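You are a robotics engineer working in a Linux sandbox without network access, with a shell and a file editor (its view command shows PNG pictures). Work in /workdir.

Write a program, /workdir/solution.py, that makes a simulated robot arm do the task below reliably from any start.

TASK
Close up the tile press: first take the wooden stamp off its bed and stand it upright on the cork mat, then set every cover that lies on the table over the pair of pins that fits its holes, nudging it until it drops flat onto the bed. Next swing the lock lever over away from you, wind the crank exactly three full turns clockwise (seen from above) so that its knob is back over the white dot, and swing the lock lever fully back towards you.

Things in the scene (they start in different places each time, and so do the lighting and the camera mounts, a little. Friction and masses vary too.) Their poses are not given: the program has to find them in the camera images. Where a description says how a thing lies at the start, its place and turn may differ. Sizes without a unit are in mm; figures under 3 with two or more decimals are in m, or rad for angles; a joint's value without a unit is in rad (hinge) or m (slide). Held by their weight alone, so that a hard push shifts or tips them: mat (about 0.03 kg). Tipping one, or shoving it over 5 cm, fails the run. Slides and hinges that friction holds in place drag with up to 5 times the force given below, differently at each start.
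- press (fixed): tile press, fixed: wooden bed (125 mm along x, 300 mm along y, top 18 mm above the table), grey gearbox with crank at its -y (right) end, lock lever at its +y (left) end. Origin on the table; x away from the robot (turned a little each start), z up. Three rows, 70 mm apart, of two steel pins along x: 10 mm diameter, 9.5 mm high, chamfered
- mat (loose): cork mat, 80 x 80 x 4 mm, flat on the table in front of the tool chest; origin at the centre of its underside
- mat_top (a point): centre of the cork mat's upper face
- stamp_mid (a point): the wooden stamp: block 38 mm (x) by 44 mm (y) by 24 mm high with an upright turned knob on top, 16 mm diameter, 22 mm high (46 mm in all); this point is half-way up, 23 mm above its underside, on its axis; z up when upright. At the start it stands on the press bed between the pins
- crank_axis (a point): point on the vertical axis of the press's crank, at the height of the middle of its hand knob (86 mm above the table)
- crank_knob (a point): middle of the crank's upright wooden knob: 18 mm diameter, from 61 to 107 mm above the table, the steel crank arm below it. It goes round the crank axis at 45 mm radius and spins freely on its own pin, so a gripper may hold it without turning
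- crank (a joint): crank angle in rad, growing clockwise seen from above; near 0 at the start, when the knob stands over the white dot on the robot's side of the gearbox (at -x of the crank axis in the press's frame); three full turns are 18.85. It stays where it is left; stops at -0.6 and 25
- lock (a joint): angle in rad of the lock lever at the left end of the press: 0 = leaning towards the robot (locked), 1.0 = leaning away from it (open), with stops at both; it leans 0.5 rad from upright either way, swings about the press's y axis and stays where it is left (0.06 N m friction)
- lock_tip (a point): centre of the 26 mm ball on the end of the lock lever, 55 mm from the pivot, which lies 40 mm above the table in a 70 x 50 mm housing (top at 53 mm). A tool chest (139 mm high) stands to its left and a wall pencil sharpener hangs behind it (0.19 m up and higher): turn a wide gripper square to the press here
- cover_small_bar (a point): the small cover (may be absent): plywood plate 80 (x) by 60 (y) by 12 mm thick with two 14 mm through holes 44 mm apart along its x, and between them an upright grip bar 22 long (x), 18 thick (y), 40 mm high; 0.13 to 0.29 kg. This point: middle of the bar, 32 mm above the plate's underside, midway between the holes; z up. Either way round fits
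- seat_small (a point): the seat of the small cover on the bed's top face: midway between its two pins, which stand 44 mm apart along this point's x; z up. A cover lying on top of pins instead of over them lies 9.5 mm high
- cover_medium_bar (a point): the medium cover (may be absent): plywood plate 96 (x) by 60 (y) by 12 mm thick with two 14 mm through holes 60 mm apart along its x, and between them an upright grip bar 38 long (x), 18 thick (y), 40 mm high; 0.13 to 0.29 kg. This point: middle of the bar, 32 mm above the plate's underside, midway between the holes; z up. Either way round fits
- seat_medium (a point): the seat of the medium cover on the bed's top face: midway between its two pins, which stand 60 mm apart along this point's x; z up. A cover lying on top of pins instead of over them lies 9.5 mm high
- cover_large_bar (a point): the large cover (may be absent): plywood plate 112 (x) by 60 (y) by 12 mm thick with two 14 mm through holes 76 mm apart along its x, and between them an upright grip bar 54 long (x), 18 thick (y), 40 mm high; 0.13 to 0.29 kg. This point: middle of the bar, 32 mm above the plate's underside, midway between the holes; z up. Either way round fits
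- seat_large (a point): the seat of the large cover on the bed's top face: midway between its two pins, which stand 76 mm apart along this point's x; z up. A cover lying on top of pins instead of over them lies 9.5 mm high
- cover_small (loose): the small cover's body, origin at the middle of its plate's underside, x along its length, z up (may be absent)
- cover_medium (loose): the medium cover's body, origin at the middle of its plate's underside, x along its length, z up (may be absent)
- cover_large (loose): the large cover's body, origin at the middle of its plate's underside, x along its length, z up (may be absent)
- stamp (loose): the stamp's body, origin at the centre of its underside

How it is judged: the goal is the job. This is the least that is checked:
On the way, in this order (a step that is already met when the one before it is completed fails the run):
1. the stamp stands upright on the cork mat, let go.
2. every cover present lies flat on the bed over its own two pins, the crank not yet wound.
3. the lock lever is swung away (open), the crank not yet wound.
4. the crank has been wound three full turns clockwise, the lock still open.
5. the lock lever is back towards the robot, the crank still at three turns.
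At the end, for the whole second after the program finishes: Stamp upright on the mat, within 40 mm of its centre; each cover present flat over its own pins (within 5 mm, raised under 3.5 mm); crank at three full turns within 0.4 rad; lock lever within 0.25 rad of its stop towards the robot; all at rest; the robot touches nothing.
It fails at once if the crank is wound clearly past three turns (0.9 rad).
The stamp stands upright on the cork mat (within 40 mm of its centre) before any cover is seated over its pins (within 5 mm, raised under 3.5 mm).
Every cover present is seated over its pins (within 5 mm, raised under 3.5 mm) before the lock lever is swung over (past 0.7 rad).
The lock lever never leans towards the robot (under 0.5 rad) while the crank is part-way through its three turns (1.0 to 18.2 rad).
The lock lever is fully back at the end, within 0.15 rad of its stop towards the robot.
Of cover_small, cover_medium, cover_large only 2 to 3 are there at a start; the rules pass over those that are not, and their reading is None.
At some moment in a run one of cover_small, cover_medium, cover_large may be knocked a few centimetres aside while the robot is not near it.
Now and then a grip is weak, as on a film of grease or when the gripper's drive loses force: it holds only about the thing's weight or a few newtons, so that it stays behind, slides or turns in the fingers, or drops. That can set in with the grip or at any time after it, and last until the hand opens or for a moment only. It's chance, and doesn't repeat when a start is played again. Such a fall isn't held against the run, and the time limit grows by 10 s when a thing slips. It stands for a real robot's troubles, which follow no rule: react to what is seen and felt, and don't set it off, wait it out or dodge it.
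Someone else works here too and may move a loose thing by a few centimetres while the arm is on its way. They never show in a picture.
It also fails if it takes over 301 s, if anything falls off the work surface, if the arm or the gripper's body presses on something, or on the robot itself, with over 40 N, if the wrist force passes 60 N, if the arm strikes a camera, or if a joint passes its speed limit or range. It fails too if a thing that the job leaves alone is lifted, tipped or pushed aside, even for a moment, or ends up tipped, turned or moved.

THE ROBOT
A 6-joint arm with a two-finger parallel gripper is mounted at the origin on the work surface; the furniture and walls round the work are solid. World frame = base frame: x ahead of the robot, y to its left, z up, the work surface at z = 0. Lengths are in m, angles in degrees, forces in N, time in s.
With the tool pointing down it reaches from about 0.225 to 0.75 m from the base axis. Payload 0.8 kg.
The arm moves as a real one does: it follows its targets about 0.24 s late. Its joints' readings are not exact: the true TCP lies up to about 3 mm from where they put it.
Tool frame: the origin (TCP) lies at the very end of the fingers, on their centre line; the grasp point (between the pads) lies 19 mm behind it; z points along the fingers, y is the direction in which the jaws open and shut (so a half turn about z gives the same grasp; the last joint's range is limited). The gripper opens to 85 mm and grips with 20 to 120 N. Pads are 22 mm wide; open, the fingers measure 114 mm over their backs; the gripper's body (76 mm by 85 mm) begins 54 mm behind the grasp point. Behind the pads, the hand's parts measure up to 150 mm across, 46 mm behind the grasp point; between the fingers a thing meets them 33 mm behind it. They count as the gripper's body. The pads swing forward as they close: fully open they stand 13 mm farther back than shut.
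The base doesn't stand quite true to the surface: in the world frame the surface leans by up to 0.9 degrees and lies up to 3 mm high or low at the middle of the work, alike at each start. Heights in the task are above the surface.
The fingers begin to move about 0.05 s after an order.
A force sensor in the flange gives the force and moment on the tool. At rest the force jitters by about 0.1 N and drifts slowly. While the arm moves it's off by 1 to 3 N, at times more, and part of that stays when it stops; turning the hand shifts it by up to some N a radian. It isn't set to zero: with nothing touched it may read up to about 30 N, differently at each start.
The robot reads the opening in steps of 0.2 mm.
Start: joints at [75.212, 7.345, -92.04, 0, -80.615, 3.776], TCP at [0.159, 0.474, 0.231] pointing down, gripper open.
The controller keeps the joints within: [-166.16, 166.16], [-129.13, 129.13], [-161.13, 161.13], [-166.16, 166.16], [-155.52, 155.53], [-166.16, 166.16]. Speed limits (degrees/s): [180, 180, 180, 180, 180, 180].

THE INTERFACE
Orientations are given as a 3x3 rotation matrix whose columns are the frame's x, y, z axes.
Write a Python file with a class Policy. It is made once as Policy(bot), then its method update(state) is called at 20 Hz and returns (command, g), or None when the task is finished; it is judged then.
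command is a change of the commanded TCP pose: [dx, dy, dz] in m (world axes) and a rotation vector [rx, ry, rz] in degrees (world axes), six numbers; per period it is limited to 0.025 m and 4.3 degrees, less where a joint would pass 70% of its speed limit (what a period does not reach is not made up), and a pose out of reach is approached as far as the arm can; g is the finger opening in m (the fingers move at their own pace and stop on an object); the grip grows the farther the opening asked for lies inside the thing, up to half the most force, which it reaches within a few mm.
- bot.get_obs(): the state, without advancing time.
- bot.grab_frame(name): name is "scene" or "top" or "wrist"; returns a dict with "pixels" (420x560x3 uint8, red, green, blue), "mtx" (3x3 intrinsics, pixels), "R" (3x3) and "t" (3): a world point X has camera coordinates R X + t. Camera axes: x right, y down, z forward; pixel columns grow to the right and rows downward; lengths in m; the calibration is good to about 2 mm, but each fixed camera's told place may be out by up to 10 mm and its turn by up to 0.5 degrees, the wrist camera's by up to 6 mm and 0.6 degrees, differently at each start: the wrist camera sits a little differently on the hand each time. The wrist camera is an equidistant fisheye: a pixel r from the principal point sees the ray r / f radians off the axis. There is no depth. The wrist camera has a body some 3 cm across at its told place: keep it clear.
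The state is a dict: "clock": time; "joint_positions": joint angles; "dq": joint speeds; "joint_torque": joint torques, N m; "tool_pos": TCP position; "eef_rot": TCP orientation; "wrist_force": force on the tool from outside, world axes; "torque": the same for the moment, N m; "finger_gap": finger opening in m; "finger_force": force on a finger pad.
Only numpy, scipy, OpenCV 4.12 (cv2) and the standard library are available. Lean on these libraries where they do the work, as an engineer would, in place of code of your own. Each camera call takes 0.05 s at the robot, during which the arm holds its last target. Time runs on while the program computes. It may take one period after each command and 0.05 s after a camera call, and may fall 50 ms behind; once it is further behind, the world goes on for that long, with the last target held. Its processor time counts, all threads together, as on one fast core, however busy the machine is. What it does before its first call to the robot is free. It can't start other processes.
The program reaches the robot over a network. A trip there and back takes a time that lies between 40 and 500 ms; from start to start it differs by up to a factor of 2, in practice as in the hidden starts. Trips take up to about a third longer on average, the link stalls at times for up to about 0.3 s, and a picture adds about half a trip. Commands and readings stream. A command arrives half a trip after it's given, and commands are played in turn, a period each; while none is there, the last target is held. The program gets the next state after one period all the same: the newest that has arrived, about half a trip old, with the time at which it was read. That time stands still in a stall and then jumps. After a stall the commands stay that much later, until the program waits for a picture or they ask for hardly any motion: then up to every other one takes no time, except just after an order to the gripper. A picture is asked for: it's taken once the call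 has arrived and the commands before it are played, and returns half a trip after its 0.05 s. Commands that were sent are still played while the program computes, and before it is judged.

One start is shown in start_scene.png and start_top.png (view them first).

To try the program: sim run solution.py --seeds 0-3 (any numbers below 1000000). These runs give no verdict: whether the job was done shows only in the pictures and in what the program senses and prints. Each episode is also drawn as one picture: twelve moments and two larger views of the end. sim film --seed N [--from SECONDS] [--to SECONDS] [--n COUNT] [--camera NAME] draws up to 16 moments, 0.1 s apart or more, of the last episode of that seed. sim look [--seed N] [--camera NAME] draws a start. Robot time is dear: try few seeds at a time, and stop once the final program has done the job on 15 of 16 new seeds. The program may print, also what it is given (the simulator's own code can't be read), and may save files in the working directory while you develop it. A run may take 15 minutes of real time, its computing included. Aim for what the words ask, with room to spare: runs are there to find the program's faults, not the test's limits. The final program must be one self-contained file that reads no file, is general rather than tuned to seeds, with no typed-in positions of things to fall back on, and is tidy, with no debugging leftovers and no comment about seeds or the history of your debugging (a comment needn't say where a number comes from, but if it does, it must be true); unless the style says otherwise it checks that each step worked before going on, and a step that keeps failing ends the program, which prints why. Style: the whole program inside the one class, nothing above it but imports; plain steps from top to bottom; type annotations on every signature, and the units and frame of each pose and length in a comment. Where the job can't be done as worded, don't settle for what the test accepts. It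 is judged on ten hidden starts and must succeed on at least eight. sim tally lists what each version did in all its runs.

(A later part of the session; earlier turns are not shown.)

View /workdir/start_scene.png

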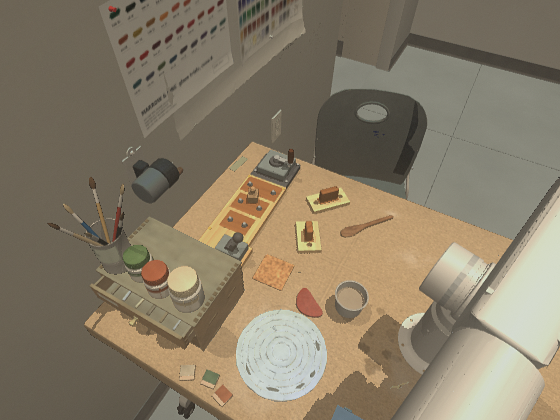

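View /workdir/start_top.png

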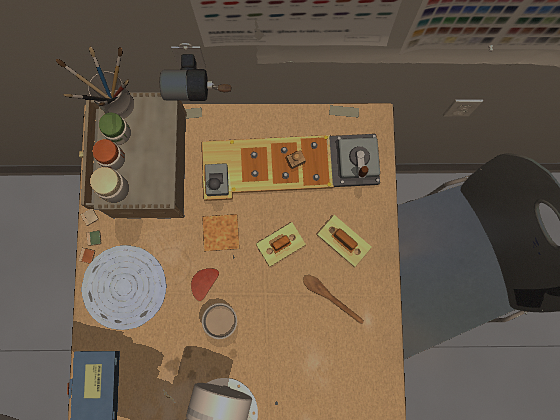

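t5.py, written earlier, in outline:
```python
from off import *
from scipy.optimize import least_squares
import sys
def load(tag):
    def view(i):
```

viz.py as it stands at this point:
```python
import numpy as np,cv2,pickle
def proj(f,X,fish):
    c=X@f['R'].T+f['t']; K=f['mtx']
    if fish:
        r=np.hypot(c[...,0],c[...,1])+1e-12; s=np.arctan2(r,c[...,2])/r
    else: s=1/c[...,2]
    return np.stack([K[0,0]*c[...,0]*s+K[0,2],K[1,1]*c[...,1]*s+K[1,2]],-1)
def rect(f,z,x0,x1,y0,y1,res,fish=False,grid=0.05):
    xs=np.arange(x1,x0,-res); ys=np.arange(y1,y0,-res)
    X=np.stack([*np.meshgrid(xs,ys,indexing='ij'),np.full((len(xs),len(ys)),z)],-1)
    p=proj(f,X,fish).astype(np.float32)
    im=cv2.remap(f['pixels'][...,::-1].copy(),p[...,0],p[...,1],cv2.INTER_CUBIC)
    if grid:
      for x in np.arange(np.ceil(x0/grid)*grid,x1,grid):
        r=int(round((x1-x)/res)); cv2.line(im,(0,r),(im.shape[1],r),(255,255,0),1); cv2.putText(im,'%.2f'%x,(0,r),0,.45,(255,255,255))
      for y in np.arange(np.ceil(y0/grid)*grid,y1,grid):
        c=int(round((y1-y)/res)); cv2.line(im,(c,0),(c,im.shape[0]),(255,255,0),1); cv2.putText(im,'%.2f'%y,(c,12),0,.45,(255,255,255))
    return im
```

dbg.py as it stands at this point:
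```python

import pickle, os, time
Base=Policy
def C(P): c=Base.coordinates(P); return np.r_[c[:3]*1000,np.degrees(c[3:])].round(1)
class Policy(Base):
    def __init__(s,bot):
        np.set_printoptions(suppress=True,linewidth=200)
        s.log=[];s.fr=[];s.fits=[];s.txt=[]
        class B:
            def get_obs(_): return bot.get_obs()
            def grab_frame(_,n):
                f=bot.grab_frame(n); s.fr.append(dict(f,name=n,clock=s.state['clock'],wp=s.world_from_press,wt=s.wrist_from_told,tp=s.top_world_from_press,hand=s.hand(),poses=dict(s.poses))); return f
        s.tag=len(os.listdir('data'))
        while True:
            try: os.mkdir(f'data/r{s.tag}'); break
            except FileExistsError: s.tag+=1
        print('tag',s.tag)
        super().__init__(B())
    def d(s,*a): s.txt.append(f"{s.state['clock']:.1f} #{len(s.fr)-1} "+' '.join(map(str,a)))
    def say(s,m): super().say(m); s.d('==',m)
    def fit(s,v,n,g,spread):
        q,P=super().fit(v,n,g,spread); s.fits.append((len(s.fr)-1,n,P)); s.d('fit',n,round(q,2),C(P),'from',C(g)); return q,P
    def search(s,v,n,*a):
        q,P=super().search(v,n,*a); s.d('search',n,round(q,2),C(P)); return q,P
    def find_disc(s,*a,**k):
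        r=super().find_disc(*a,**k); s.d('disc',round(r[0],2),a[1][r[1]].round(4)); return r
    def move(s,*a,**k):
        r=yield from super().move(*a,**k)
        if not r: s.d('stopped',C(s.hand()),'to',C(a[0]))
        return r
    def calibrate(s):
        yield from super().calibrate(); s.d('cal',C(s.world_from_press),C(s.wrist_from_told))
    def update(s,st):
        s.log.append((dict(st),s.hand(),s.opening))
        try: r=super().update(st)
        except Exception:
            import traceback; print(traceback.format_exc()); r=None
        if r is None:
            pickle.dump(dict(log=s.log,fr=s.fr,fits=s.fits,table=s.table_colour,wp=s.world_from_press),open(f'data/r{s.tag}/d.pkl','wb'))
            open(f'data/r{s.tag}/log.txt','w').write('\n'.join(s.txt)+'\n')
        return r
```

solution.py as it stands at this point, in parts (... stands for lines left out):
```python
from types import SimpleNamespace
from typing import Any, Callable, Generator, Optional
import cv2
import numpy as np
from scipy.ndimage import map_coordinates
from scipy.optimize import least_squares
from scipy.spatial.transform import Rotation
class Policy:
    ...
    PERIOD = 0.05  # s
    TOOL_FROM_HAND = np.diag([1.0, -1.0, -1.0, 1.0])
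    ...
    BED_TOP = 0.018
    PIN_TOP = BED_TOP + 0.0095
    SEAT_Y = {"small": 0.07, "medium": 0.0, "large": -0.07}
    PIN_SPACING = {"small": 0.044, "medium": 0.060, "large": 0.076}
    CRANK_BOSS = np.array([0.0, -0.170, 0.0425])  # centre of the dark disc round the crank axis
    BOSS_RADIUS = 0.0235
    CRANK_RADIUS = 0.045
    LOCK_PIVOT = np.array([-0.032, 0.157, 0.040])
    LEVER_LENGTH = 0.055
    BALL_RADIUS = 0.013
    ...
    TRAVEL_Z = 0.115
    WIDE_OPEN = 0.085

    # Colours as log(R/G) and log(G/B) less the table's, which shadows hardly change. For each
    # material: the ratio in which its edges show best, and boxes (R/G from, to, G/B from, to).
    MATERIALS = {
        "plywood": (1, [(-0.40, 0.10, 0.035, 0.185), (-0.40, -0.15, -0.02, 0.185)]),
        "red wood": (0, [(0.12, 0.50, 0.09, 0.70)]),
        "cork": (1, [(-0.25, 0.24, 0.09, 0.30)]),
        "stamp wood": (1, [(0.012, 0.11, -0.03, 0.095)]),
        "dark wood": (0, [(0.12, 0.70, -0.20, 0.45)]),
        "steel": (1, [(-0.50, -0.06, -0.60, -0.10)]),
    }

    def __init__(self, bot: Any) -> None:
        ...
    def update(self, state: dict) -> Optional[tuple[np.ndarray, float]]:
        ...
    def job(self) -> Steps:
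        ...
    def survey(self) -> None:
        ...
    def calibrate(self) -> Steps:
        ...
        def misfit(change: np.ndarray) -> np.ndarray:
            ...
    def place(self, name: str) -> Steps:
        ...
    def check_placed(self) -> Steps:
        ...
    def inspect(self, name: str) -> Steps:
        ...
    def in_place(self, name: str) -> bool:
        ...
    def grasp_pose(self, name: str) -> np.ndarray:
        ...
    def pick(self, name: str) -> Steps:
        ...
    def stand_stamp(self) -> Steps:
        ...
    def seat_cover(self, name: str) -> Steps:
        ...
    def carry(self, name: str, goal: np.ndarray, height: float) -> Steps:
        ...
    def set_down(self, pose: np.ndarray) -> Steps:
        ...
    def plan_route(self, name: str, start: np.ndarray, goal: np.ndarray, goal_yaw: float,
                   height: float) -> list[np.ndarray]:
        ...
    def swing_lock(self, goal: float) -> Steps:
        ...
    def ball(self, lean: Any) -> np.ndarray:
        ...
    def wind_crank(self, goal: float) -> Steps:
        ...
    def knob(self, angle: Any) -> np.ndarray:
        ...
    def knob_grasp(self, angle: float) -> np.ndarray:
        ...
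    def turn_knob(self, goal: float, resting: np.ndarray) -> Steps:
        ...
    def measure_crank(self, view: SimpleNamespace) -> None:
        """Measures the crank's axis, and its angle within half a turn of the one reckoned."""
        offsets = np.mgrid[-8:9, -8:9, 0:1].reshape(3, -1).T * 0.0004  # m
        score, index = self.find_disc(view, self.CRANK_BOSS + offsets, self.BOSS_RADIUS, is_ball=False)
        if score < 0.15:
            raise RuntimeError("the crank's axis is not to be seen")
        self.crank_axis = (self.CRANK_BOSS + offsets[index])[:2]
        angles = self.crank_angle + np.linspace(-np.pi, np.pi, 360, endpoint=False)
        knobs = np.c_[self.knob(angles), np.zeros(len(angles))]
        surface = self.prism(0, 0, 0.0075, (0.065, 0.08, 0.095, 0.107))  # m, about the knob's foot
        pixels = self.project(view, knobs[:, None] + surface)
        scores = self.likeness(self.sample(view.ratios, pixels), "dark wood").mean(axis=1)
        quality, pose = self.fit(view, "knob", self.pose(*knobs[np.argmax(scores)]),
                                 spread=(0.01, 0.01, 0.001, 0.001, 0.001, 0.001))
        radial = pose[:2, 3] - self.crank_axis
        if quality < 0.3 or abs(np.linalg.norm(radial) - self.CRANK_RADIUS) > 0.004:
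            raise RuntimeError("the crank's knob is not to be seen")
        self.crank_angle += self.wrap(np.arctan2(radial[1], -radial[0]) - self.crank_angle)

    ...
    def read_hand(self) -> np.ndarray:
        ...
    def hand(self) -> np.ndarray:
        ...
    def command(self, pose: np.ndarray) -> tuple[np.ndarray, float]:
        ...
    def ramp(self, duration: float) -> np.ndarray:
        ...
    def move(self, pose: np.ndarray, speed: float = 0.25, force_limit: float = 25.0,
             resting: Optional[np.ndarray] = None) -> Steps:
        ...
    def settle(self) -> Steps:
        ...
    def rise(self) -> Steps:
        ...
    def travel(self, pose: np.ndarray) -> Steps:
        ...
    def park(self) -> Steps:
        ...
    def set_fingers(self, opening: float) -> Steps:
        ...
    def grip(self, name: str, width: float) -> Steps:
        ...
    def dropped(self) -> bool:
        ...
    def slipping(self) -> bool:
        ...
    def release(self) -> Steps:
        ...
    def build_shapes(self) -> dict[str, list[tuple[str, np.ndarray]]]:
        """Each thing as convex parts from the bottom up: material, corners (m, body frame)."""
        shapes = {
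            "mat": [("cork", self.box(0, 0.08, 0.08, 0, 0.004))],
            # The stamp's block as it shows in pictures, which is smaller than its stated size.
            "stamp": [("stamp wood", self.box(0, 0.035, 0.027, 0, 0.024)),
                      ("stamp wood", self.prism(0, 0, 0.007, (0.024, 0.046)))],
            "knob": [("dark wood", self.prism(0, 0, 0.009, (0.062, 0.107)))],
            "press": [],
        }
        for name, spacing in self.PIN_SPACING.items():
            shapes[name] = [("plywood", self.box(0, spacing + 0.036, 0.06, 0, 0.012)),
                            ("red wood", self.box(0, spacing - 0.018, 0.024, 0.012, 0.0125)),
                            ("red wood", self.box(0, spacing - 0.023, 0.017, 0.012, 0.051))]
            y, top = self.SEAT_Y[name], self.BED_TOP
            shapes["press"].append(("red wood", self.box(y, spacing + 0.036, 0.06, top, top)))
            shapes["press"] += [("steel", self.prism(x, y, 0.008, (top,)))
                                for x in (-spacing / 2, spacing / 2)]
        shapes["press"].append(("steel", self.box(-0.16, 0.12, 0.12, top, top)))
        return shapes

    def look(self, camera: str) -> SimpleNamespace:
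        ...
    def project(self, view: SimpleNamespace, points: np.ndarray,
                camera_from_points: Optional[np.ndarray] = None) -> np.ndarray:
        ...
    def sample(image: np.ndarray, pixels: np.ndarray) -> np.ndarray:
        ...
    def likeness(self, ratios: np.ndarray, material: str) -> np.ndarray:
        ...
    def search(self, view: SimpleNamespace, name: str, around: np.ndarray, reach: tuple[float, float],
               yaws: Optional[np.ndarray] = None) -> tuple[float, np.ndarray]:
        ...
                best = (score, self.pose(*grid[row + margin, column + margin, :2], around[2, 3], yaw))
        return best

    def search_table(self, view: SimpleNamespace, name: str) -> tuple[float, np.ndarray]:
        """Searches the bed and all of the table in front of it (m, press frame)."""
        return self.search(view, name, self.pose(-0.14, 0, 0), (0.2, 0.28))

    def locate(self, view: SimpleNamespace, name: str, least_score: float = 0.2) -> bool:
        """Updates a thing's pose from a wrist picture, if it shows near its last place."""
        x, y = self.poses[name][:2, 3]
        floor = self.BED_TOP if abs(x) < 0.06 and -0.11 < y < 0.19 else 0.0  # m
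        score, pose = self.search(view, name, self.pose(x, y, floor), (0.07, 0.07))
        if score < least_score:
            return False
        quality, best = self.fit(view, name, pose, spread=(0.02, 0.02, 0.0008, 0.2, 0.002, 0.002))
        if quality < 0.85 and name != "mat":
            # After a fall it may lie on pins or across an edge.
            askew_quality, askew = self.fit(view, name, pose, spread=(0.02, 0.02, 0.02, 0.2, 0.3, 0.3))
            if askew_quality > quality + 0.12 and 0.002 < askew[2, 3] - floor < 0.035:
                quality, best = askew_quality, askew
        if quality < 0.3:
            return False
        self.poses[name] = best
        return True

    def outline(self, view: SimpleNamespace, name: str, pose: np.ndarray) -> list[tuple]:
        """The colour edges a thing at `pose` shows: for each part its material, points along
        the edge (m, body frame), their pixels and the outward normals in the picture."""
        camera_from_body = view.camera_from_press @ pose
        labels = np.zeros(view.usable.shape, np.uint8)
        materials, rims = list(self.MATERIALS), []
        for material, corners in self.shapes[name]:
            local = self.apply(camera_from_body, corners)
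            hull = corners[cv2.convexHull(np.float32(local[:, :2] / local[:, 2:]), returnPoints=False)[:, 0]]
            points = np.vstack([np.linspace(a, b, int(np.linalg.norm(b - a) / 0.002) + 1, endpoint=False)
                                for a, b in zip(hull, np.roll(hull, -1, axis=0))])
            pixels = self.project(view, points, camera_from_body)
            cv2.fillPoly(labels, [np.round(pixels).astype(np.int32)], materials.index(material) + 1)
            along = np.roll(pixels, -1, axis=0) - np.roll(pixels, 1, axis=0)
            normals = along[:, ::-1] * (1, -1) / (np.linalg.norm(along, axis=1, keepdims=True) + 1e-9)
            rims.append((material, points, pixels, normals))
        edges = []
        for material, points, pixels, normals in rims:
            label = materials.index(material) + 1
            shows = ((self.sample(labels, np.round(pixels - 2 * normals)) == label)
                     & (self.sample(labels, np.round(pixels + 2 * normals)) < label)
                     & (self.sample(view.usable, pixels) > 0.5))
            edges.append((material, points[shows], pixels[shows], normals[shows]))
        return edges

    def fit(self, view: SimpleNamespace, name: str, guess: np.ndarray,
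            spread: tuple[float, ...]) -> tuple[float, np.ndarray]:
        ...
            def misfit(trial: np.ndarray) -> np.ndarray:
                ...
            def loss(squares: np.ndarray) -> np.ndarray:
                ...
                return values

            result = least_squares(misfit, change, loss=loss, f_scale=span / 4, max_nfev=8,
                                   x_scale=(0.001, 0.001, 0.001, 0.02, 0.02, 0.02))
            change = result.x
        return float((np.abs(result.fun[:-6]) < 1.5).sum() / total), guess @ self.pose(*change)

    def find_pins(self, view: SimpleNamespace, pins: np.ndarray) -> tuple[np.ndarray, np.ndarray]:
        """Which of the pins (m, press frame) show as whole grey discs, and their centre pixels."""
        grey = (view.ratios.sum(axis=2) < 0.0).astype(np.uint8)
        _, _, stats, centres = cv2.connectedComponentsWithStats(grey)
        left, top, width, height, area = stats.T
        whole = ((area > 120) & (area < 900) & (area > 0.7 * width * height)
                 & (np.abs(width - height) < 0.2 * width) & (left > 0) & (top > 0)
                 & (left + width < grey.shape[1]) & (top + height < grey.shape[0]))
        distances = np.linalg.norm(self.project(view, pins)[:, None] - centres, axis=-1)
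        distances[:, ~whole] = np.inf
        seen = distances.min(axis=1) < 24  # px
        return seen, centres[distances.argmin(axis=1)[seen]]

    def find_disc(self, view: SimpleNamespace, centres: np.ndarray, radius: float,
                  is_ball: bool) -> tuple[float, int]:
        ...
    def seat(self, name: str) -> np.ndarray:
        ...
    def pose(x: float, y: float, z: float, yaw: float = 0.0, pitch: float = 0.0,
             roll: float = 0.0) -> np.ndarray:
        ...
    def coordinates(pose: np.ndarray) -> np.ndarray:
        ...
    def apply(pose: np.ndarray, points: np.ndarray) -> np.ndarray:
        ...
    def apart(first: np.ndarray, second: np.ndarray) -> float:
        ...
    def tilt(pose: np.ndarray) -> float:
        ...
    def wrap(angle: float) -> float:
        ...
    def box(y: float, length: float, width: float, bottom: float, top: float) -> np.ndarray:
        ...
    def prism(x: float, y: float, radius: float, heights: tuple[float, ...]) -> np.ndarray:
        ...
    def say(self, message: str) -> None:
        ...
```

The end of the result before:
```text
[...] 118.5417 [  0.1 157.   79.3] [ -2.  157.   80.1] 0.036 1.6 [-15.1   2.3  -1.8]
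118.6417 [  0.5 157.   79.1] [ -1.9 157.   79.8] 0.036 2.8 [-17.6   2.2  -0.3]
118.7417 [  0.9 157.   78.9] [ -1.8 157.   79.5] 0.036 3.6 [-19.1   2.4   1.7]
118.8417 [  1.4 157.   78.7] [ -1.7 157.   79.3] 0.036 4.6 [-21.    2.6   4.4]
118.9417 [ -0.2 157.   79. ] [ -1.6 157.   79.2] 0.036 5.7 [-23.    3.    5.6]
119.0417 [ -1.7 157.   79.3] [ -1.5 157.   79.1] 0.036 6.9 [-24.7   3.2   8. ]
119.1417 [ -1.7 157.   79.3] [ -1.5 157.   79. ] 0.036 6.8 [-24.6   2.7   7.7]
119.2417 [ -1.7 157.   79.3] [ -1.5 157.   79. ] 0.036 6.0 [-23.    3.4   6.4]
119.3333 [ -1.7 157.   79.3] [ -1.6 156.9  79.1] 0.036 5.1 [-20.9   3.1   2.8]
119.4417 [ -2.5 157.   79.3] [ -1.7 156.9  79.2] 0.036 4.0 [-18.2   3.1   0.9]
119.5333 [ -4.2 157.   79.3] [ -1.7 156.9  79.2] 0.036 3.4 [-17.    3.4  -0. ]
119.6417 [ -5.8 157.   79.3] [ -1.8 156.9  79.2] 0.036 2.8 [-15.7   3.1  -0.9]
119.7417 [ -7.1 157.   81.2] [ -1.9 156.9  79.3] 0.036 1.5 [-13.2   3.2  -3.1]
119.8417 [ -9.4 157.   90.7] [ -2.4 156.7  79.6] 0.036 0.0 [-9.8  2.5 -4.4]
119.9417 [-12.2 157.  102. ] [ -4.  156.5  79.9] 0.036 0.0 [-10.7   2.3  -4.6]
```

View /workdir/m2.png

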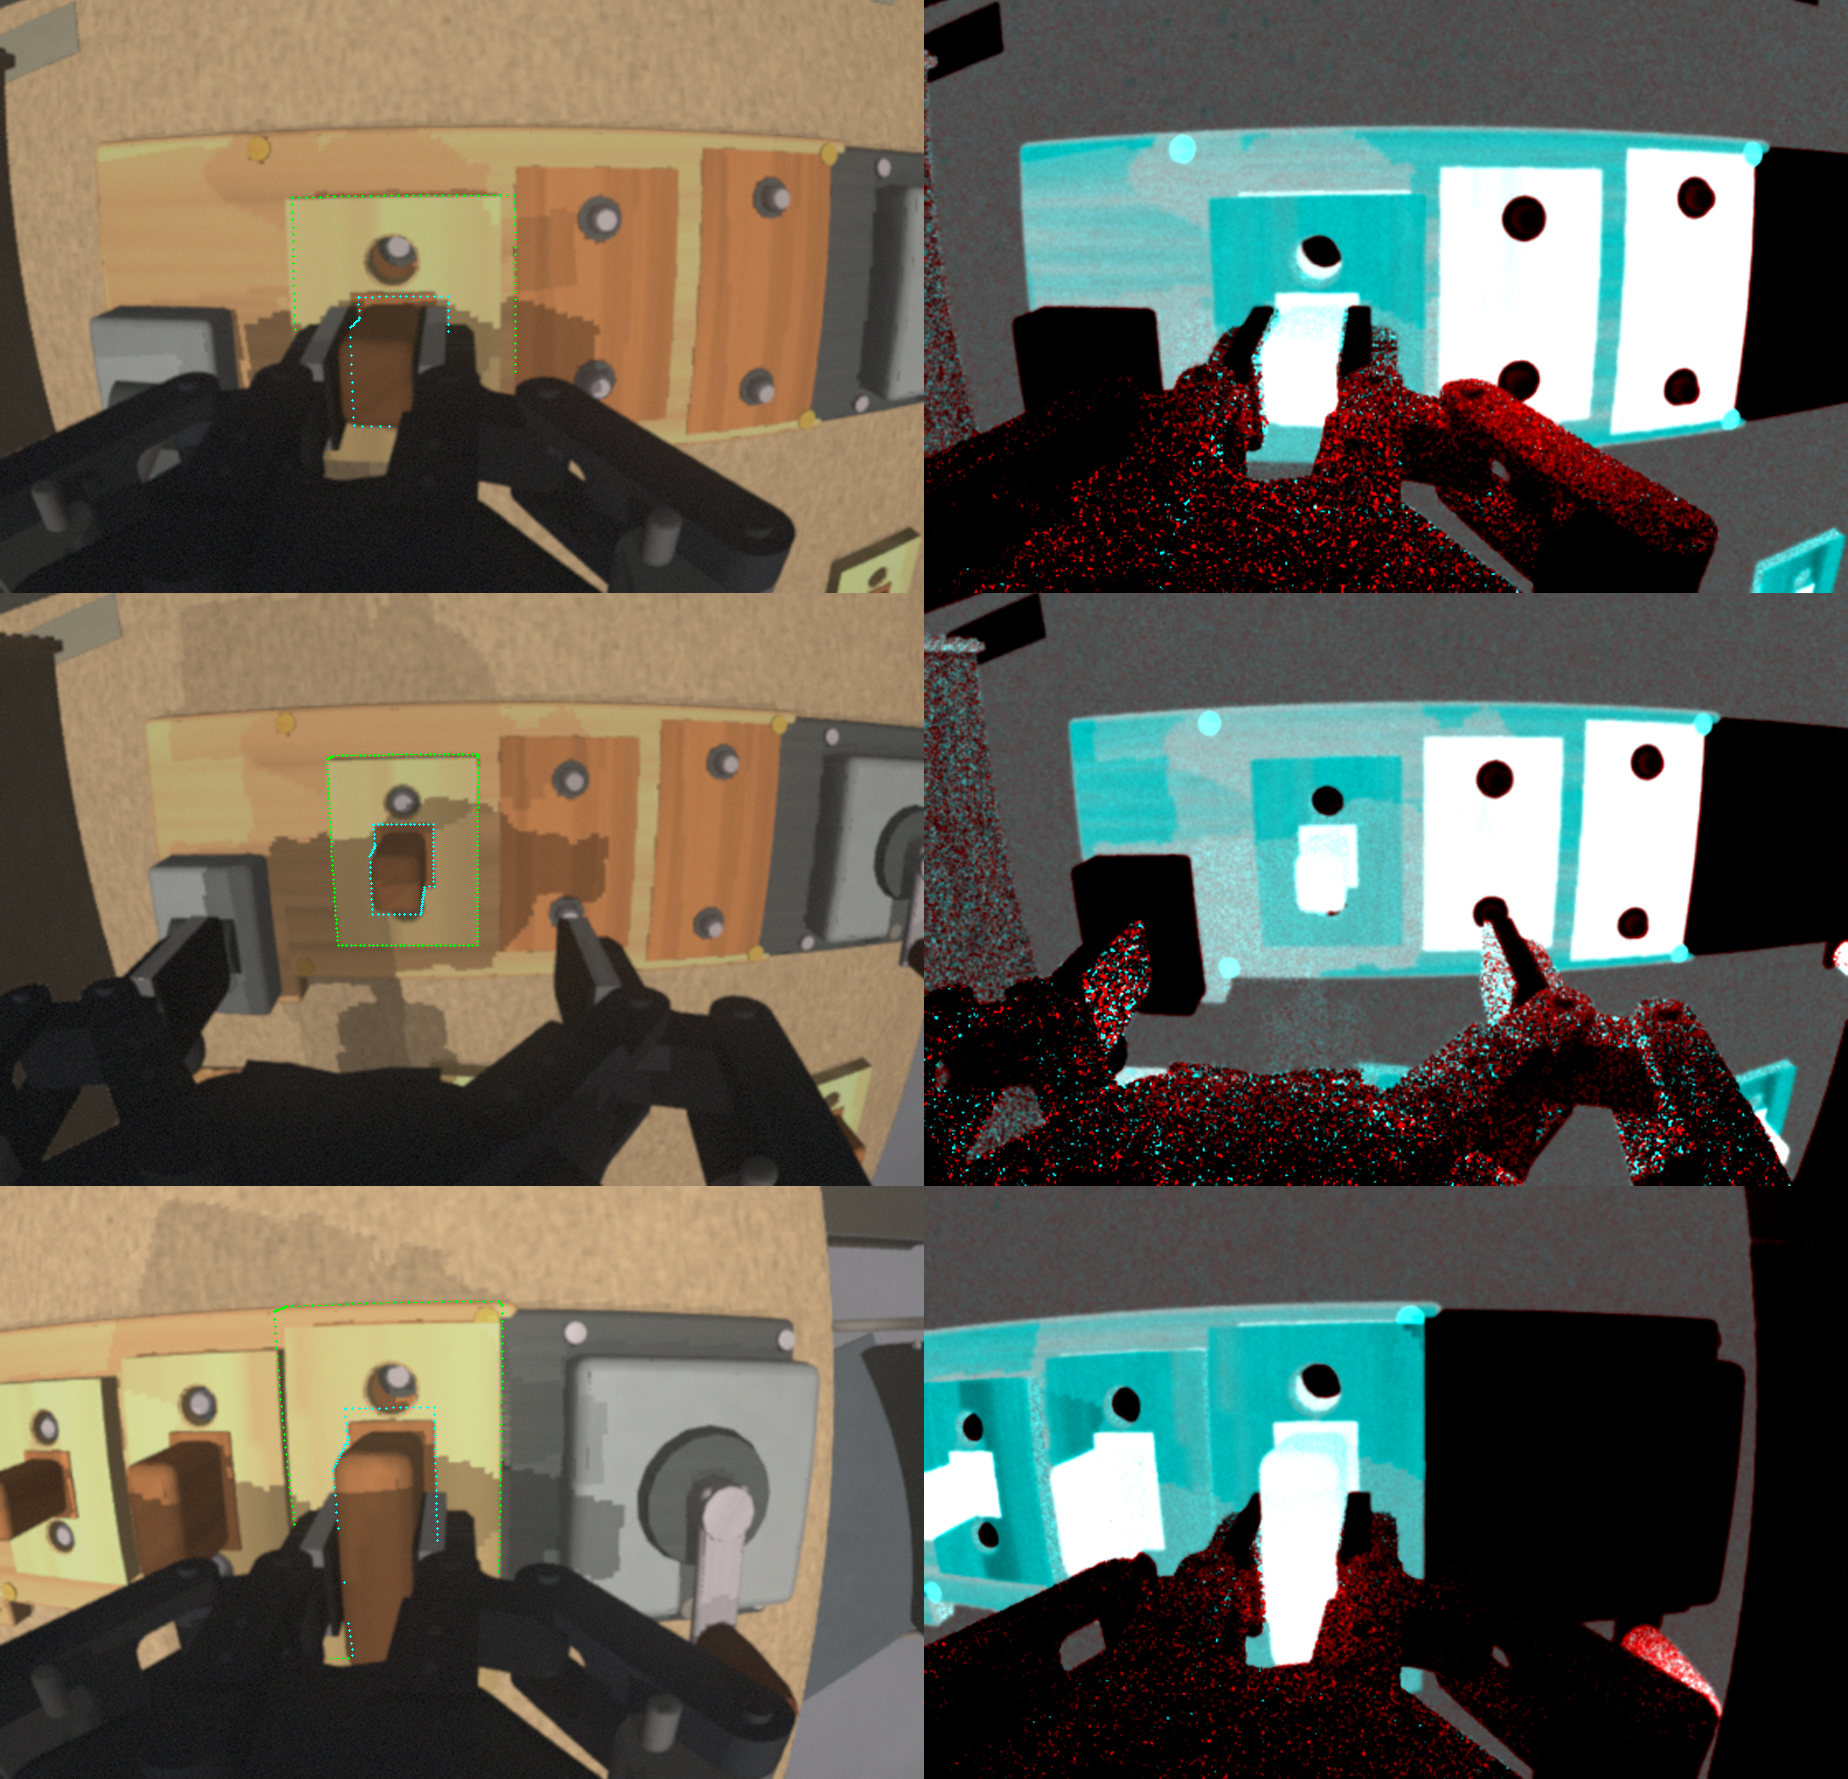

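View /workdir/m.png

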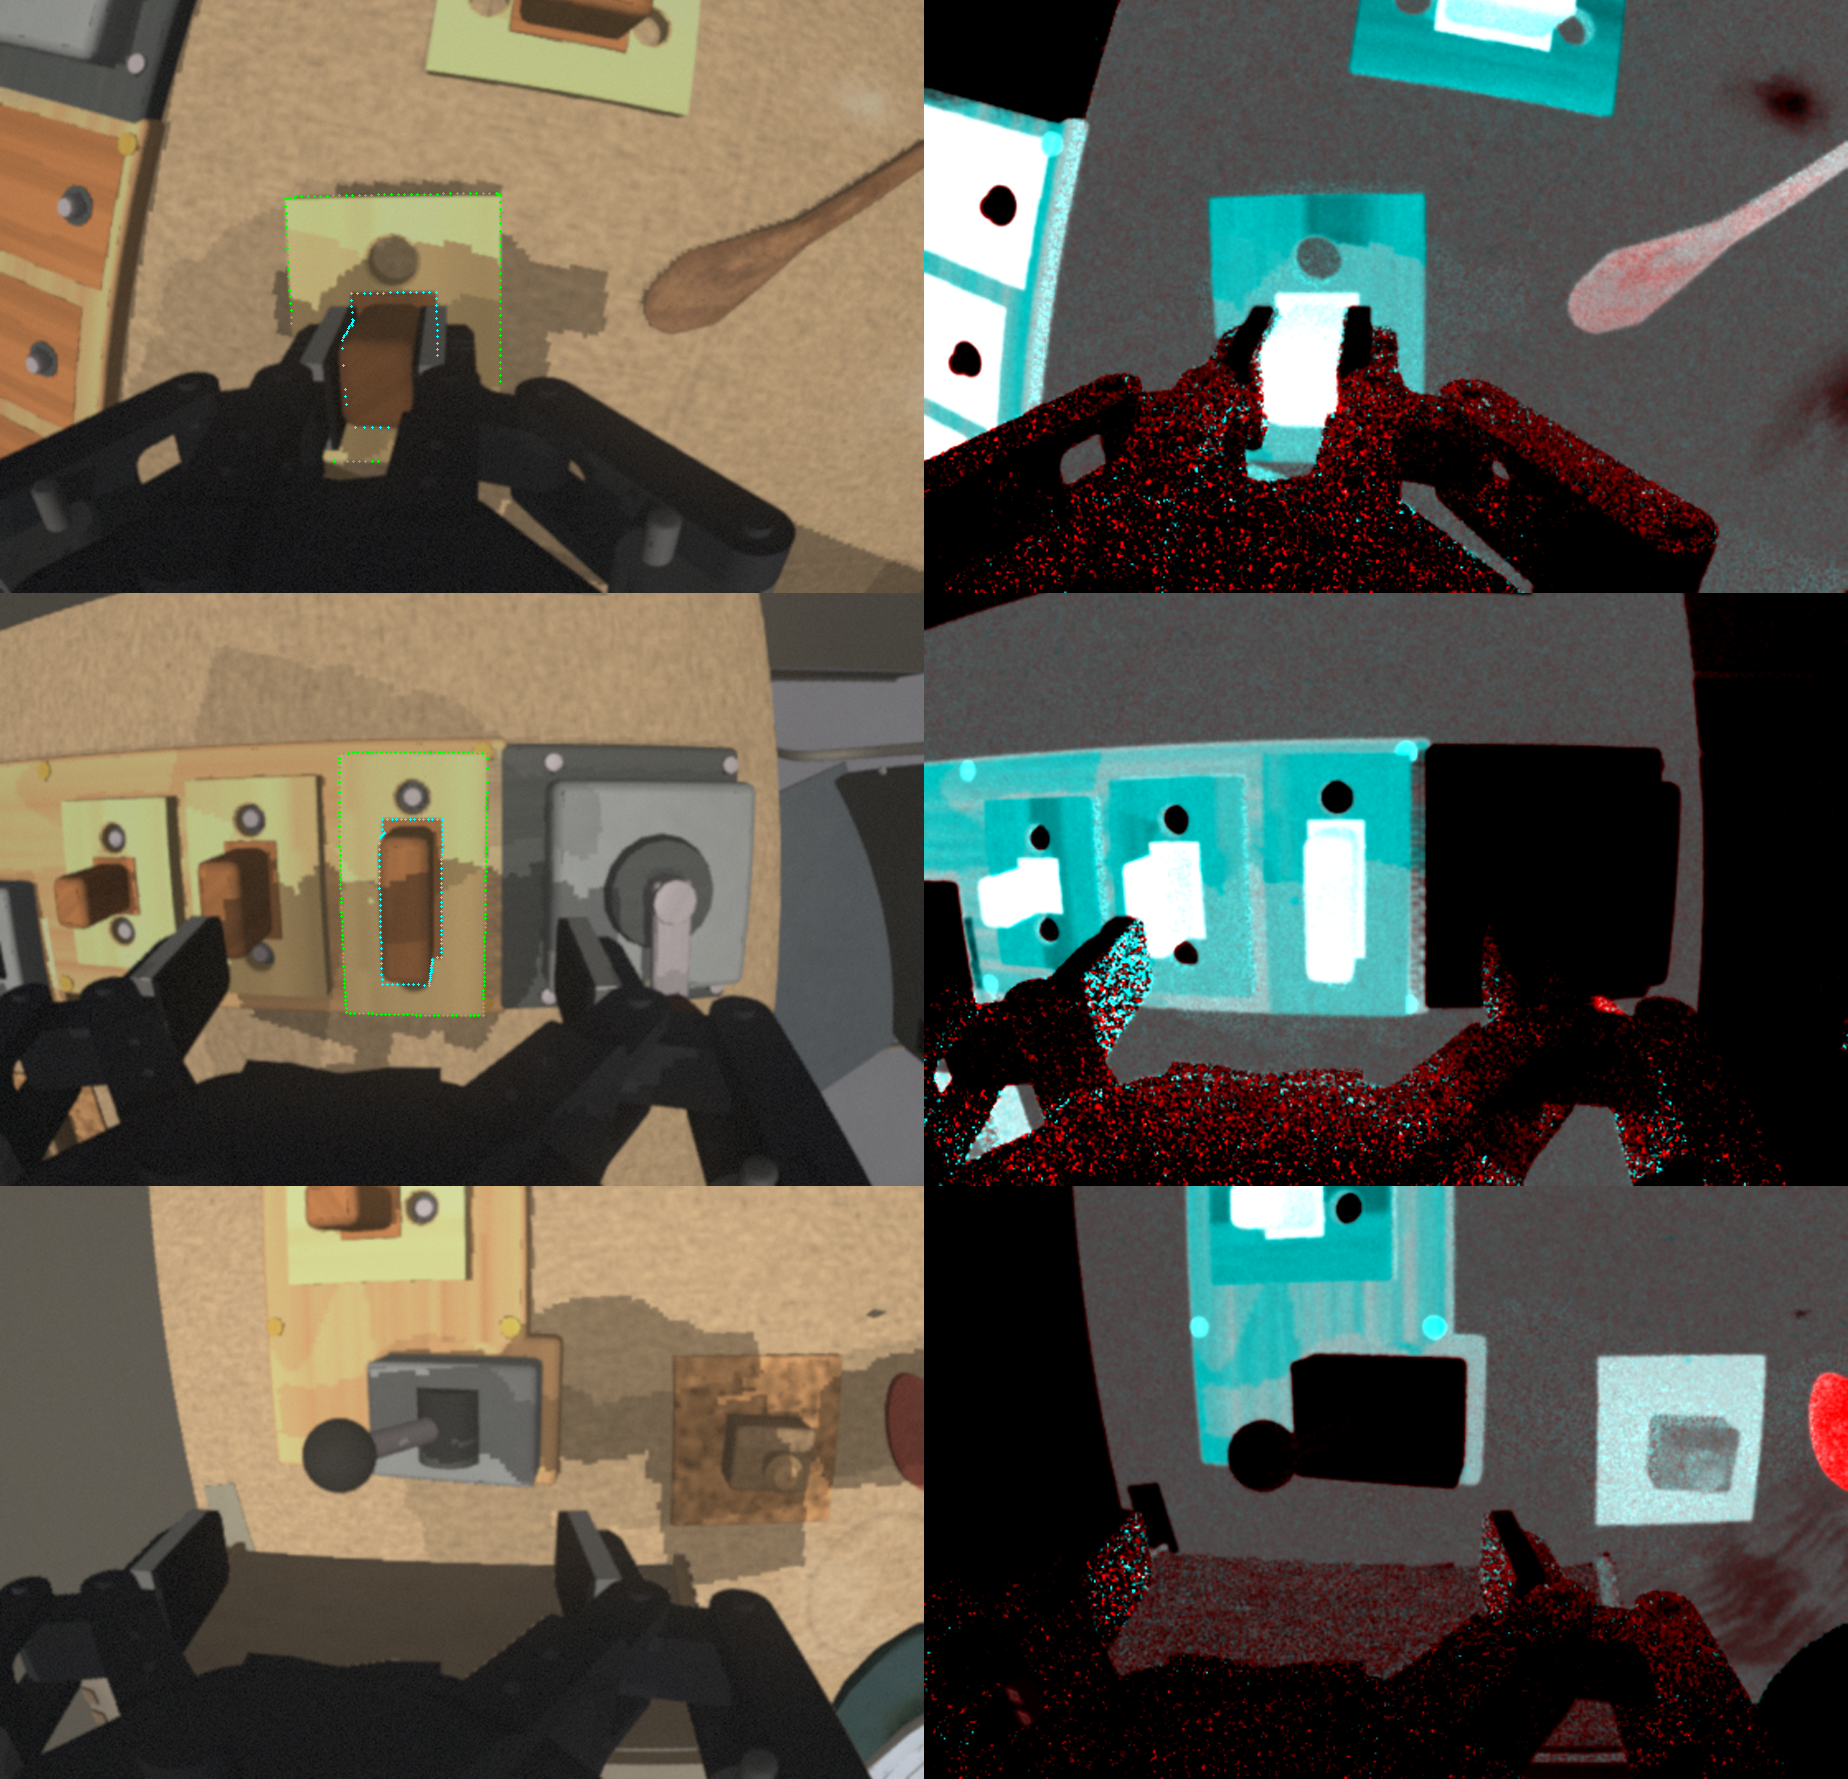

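```bash
cd /workdir; python3 - <<'E'
s=open('solution.py').read()
s=s.replace('''        "red wood": (0,''','''        "hole": (1, [(-0.15, 1.0, -1.0, 0.035), (-1.0, 1.0, -1.0, -0.02), (0.10, 1.0, -1.0, 1.0)]),
        "red wood": (0,''')
s=s.replace('''                            ("red wood", self.box(0, spacing - 0.018''','''                            ("hole", self.prism(-spacing / 2, 0, 0.007, (0, 0.012))),
                            ("hole", self.prism(spacing / 2, 0, 0.007, (0, 0.012))),
                            ("red wood", self.box(0, spacing - 0.018''')
s=s.replace('''            local = self.apply(camera_from_body, corners)
''','''            if material == "hole":
                # One sees through it between the near half of its upper rim and the far half of its lower.
                rim = corners - corners.mean(axis=0)
                sight = np.linalg.inv(camera_from_body)[:3, 3] - corners.mean(axis=0)
                lean = sight[:2] / sight[2]
                open_part = (rim[:, :2] @ lean) * rim[:, 2] >= rim[:, 2] ** 2 * (lean @ lean)
                if open_part.sum() < 6:
                    continue
                corners = corners[open_part]
            local = self.apply(camera_from_body, corners)
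''')
a=s.index('    def fit('); b=s.index('    def find_pins(')
s=s[:a]+'''    def fit(self, view: SimpleNamespace, name: str, guess: np.ndarray, spread: tuple[float, ...],
            spans: tuple[int, ...] = (8, 6, 4)) -> tuple[float, np.ndarray]:
        """Pulls a thing's outline onto the picture's edges, in rounds that look `spans` px to
        either side. `spread` is how far it may be from `guess` (body frame: x, y, z in m; yaw,
        pitch, roll in rad). Returns the share of the outline that lies on an edge, and the pose."""
        change = np.zeros(6)

        def misfit(trial: np.ndarray) -> np.ndarray:
            drawn = self.project(view, points, view.camera_from_press @ guess @ self.pose(*trial))
            return np.r_[((drawn - targets) * normals).sum(axis=1), 2 * trial / spread]

        def loss(squares: np.ndarray) -> np.ndarray:
            """Cauchy loss on the edges, so that stray ones count little; plain on the guess."""
            values = np.array([np.log1p(squares), 1 / (1 + squares), -1 / (1 + squares) ** 2])
            values[:, -6:] = squares[-6:], np.ones(6), np.zeros(6)
            return values * weights

        for span in spans:
            edges = [(points, *self.find_edges(view, material, pixels, normals, span), normals,
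                      # Plywood can be the colour of the bed, so a cover's bar and holes count more.
                      np.full(len(points), 0.25 if material == "plywood" else 1.0))
                     for material, points, pixels, normals in self.outline(view, name, guess @ self.pose(*change))]
            points, targets, found, normals, worth = map(np.concatenate, zip(*edges))
            if found.sum() < 15:
                return 0.0, guess
            points, targets, normals = points[found], targets[found], normals[found]
            weights = np.r_[worth[found], np.ones(6)]
            result = least_squares(misfit, change, loss=loss, f_scale=span / 4, max_nfev=8,
                                   x_scale=(0.001, 0.001, 0.001, 0.02, 0.02, 0.02))
            change = result.x
        on_edge = np.abs(result.fun[:-6]) < 1.5  # px
        return float(worth[found] @ on_edge / worth.sum()), guess @ self.pose(*change)

    def find_edges(self, view: SimpleNamespace, material: str, pixels: np.ndarray, normals: np.ndarray,
                   span: int) -> tuple[np.ndarray, np.ndarray]:
        """Where the material ends along each normal, within `span` px, and whether it does."""
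        steps = np.arange(-span, span + 1)
        across = pixels[:, None] + np.arange(-span - 3, span + 4)[:, None] * normals[:, None]
        ratios, usable = self.sample(view.ratios, across), self.sample(view.usable, across)
        like, level = self.likeness(ratios, material), ratios[..., self.MATERIALS[material][0]]
        slope = np.abs(level[:, 4:-2] - level[:, 2:-4])
        step = np.minimum(np.abs(level[:, 6:] - level[:, :-6]), 2 * slope)
        strength = (like[:, :-6] * (1 - 0.5 * like[:, 6:]) * usable[:, :-6] * usable[:, 6:]
                    * step / (step + 0.05))
        peaks = steps[np.argmax(strength * np.exp(-0.5 * (steps / span) ** 2), axis=1)]
        weights = (np.abs(steps - peaks[:, None]) <= 2) * slope ** 2 + 1e-12
        edges = pixels + (weights @ steps / weights.sum(axis=1))[:, None] * normals
        # Blur lets the brighter side's colour bleed over the edge.
        bleed = self.sample(view.brightness, edges + 2 * normals) - self.sample(view.brightness, edges - 2 * normals)
        return edges + 0.6 * bleed.clip(-1.2, 1.2)[:, None] * normals, strength.max(axis=1) > 0.18

'''+s[b:]
a=s.index('    def locate('); b=s.index('    def outline(')
s=s[:a]+'''    def locate(self, view: SimpleNamespace, name: str, least_score: float = 0.2) -> bool:
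        """Updates a thing's pose from a wrist picture, if it shows near its last place."""
        x, y = self.poses[name][:2, 3]
        floor = self.BED_TOP if abs(x) < 0.06 and -0.11 < y < 0.19 else 0.0  # m
        score, guess = self.search(view, name, self.pose(x, y, floor), (0.07, 0.07))
        if score < least_score:
            return False
        lying_flat = (0.02, 0.02, 0.0008, 0.2, 0.002, 0.002)
        fits = [self.fit(view, name, guess, lying_flat, spans=(12, 8, 5, 4))]
        if name in self.covers and self.apart(guess, self.seat(name)) < 0.015:
            fits.append(self.fit(view, name, self.seat(name), lying_flat))
        qualities = [quality for quality, _ in fits]
        if max(qualities) < 0.7 and name != "mat":
            # After a fall it may lie on pins or across an edge.
            for pitch, roll in ((0, 0), (0.2, 0), (-0.2, 0), (0, 0.2), (0, -0.2)):
                askew = guess @ self.pose(0, 0, 0.022, 0, pitch, roll) @ self.pose(0, 0, -0.016)
                fits.append(self.fit(view, name, askew, (0.02, 0.02, 0.015, 0.3, 0.3, 0.3),
                                     spans=(14, 10, 7, 4, 4)))
                qualities.append(fits[-1][0] - 0.1 if 0.002 < fits[-1][1][2, 3] < 0.04 else 0.0)
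        if max(qualities) < 0.35:
            return False
        self.poses[name] = fits[int(np.argmax(qualities))][1]
        return True

'''+s[b:]
s=s.replace('''spread=(0.01, 0.01, 0.001, 0.001, 0.001, 0.001))''','''spread=(0.01, 0.01, 0.001, 0.001, 0.001, 0.001), spans=(14, 8, 4))''')
open('solution.py','w').write(s)
s=open('dbg.py').read()
s=s.replace("def fit(s,v,n,g,spread):","def fit(s,v,n,g,*a,**k):").replace("super().fit(v,n,g,spread)","super().fit(v,n,g,*a,**k)")
open('dbg.py','w').write(s)
E
cat > t8.py <<'E'
from t5 import *
import viz
D,p,view=load(6); p.covers=['small','medium','large']
for i,n in ((15,'small'),(16,'small'),(20,'small'),(21,'medium'),(22,'medium'),(26,'medium'),(27,'large'),(28,'large'),(32,'large')):
    v=view(i); F=p.fit; o=[]
    p.fit=lambda *a,**k:(o.append(F(*a,**k)),o[-1])[1]
    p.locate(v,n); p.fit=F; print(i,n,[round(q,2) for q,_ in o],C(p.poses[n]))
for i0,i1,n in ((16,17,'small'),(22,23,'medium'),(28,29,'large'),(9,10,'stamp')):
    v=view(i0); p.locate(v,n); hb=np.linalg.inv(p.grasp_pose(n))@p.poses[n]
    for i in range(i1,i1+3):
        v=view(i); e=D['fr'][i]['hand']@hb
        out=[]
        for d in ((0,0,0),(0,0,.004),(0,0,.008),(0,0,0,0,.08),(0.004,0,0),(0,0,.015)):
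            q,P=p.fit(v,n,e@p.pose(*d),(0.004,0.002,0.001,0.01,0.005,0.003)); out.append((round(q,2),C(np.linalg.inv(e)@P)[[0,1,2,4]].tolist()))
        print(i,n,*out)
out=[]
for i in (34,35):
  for z in (.05,.088):
    v=view(i); M=v.camera_from_press; out.append(viz.rect(dict(R=M[:3,:3],t=M[:3,3],mtx=v.matrix,pixels=D['fr'][i]['pixels']),z,-.085,.015,.12,.2,.0002,True,.01))
cv2.imwrite('m.png',np.hstack(out)); print(np.linalg.inv(M)[:3,3])
E
python3 t8.py
```

View /workdir/m.png

```text
15 small [0.94] [-173.9  -72.4   -0.2  -73.     0.    -0. ]
16 small [0.88] [-173.7  -72.7   -0.4  -72.8    0.     0. ]
20 small [0.7, 0.7, 0.74, 0.74, 0.74, 0.75, 0.74] [ 0.8 70.3 17.7 -0.8  0.   0. ]
21 medium [0.94] [-199.6 -188.9   -0.1    8.     0.     0. ]
22 medium [0.9] [-199.3 -189.    -0.4    8.     0.     0. ]
26 medium [0.71, 0.71] [-0.3  0.3 17.5 -0.4  0.   0. ]
27 large [0.93] [-179.3   39.2   -0.4   -6.1    0.     0. ]
28 large [0.89] [-179.1   39.1   -0.6   -6.     0.     0. ]
32 large [0.82, 0.82] [  0.4 -68.7  17.7  -1.1   0.    0. ]
17 small (0.81, [-0.0, -0.0, -0.7, -0.0]) (0.75, [0.3, -0.5, 2.4, -0.0]) (0.49, [0.8, -1.1, 6.7, -0.0]) (0.69, [-0.7, 0.1, 0.2, 4.4]) (0.79, [-0.0, 0.0, -0.7, -0.0]) (0.35, [2.0, -2.1, 14.0, -0.0])
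18 small (0.74, [0.0, -0.1, -0.6, 0.0]) (0.69, [0.5, -0.5, 2.6, -0.0]) (0.56, [1.1, -1.1, 6.7, -0.1]) (0.65, [-0.7, 0.0, 0.3, 4.4]) (0.77, [0.0, -0.1, -0.6, -0.0]) (0.32, [2.5, -2.1, 14.1, -0.0])
19 small (0.6, [-0.1, -0.2, -0.8, 0.0]) (0.51, [0.7, -1.3, 3.2, 0.0]) (0.44, [1.7, -2.2, 7.6, 0.0]) (0.56, [-0.9, -0.1, -0.0, 4.4]) (0.6, [-0.1, -0.3, -0.8, 0.0]) (0.43, [2.3, -2.7, 14.4, 0.0])
23 medium (0.79, [0.1, 0.3, -0.7, 0.0]) (0.74, [0.4, -0.1, 2.4, 0.0]) (0.47, [0.8, -0.9, 6.7, -0.1]) (0.75, [-0.6, 0.4, 0.4, 4.5]) (0.79, [0.2, 0.3, -0.6, 0.0]) (0.34, [1.3, -2.0, 14.0, -0.1])
24 medium (0.79, [0.0, -0.0, -0.5, 0.0]) (0.76, [0.3, -0.4, 2.4, -0.0]) (0.58, [0.6, -1.2, 6.6, -0.1]) (0.74, [-0.7, 0.1, 0.5, 4.5]) (0.79, [0.0, -0.0, -0.5, 0.0]) (0.34, [1.4, -2.4, 13.9, -0.1])
25 medium (0.52, [-0.0, -0.1, -0.7, 0.0]) (0.47, [0.4, -0.7, 3.2, -0.0]) (0.49, [0.9, -1.7, 7.7, -0.1]) (0.52, [-0.9, 0.1, 0.1, 4.5]) (0.5, [-0.0, -0.1, -0.7, 0.0]) (0.48, [2.1, -2.9, 14.6, -0.1])
29 large (0.84, [0.1, 0.0, -0.5, -0.0]) (0.75, [0.2, -0.4, 2.3, -0.0]) (0.53, [0.2, -1.3, 6.5, -0.1]) (0.81, [-0.5, 0.1, 0.1, 4.5]) (0.84, [0.1, 0.0, -0.5, -0.0]) (0.34, [1.1, -2.7, 13.8, -0.0])
30 large (0.78, [0.1, 0.2, -0.4, -0.1]) (0.74, [0.2, -0.2, 2.5, -0.0]) (0.48, [0.4, -1.0, 6.5, -0.1]) (0.77, [-0.6, 0.3, 0.1, 4.5]) (0.78, [0.1, 0.2, -0.4, -0.1]) (0.3, [0.9, -2.4, 13.9, -0.1])
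31 large (0.75, [-0.1, 0.1, -0.6, -0.0]) (0.69, [0.1, -0.2, 2.3, -0.0]) (0.44, [0.2, -1.2, 6.8, -0.1]) (0.74, [-0.7, 0.2, -0.1, 4.5]) (0.75, [-0.0, 0.1, -0.6, -0.0]) (0.38, [0.9, -2.6, 13.9, -0.0])
10 stamp (0.79, [0.2, -0.7, -0.5, -0.0]) (0.68, [-0.5, -1.2, 3.2, -0.0]) (0.58, [-1.4, -1.6, 7.4, 0.0]) (0.68, [-0.3, -0.6, -0.2, 4.6]) (0.79, [0.3, -0.6, -0.6, -0.0]) (0.37, [-1.4, -2.4, 14.8, 0.0])
11 stamp (0.77, [0.6, -0.7, -0.4, -0.0]) (0.69, [-0.2, -1.3, 3.3, 0.0]) (0.61, [-1.0, -1.7, 7.4, 0.0]) (0.73, [-0.0, -0.7, -0.2, 4.6]) (0.79, [0.6, -0.7, -0.5, -0.0]) (0.45, [-3.0, -2.5, 14.7, 0.0])
12 stamp (0.7, [0.7, -0.8, -0.5, -0.0]) (0.63, [-0.1, -1.5, 3.3, -0.0]) (0.53, [-0.9, -1.9, 7.4, 0.0]) (0.72, [0.1, -0.8, -0.3, 4.6]) (0.72, [0.7, -0.8, -0.5, -0.0]) (0.44, [-2.3, -2.6, 14.5, 0.0])
[-0.0952  0.0943  0.2643]
```

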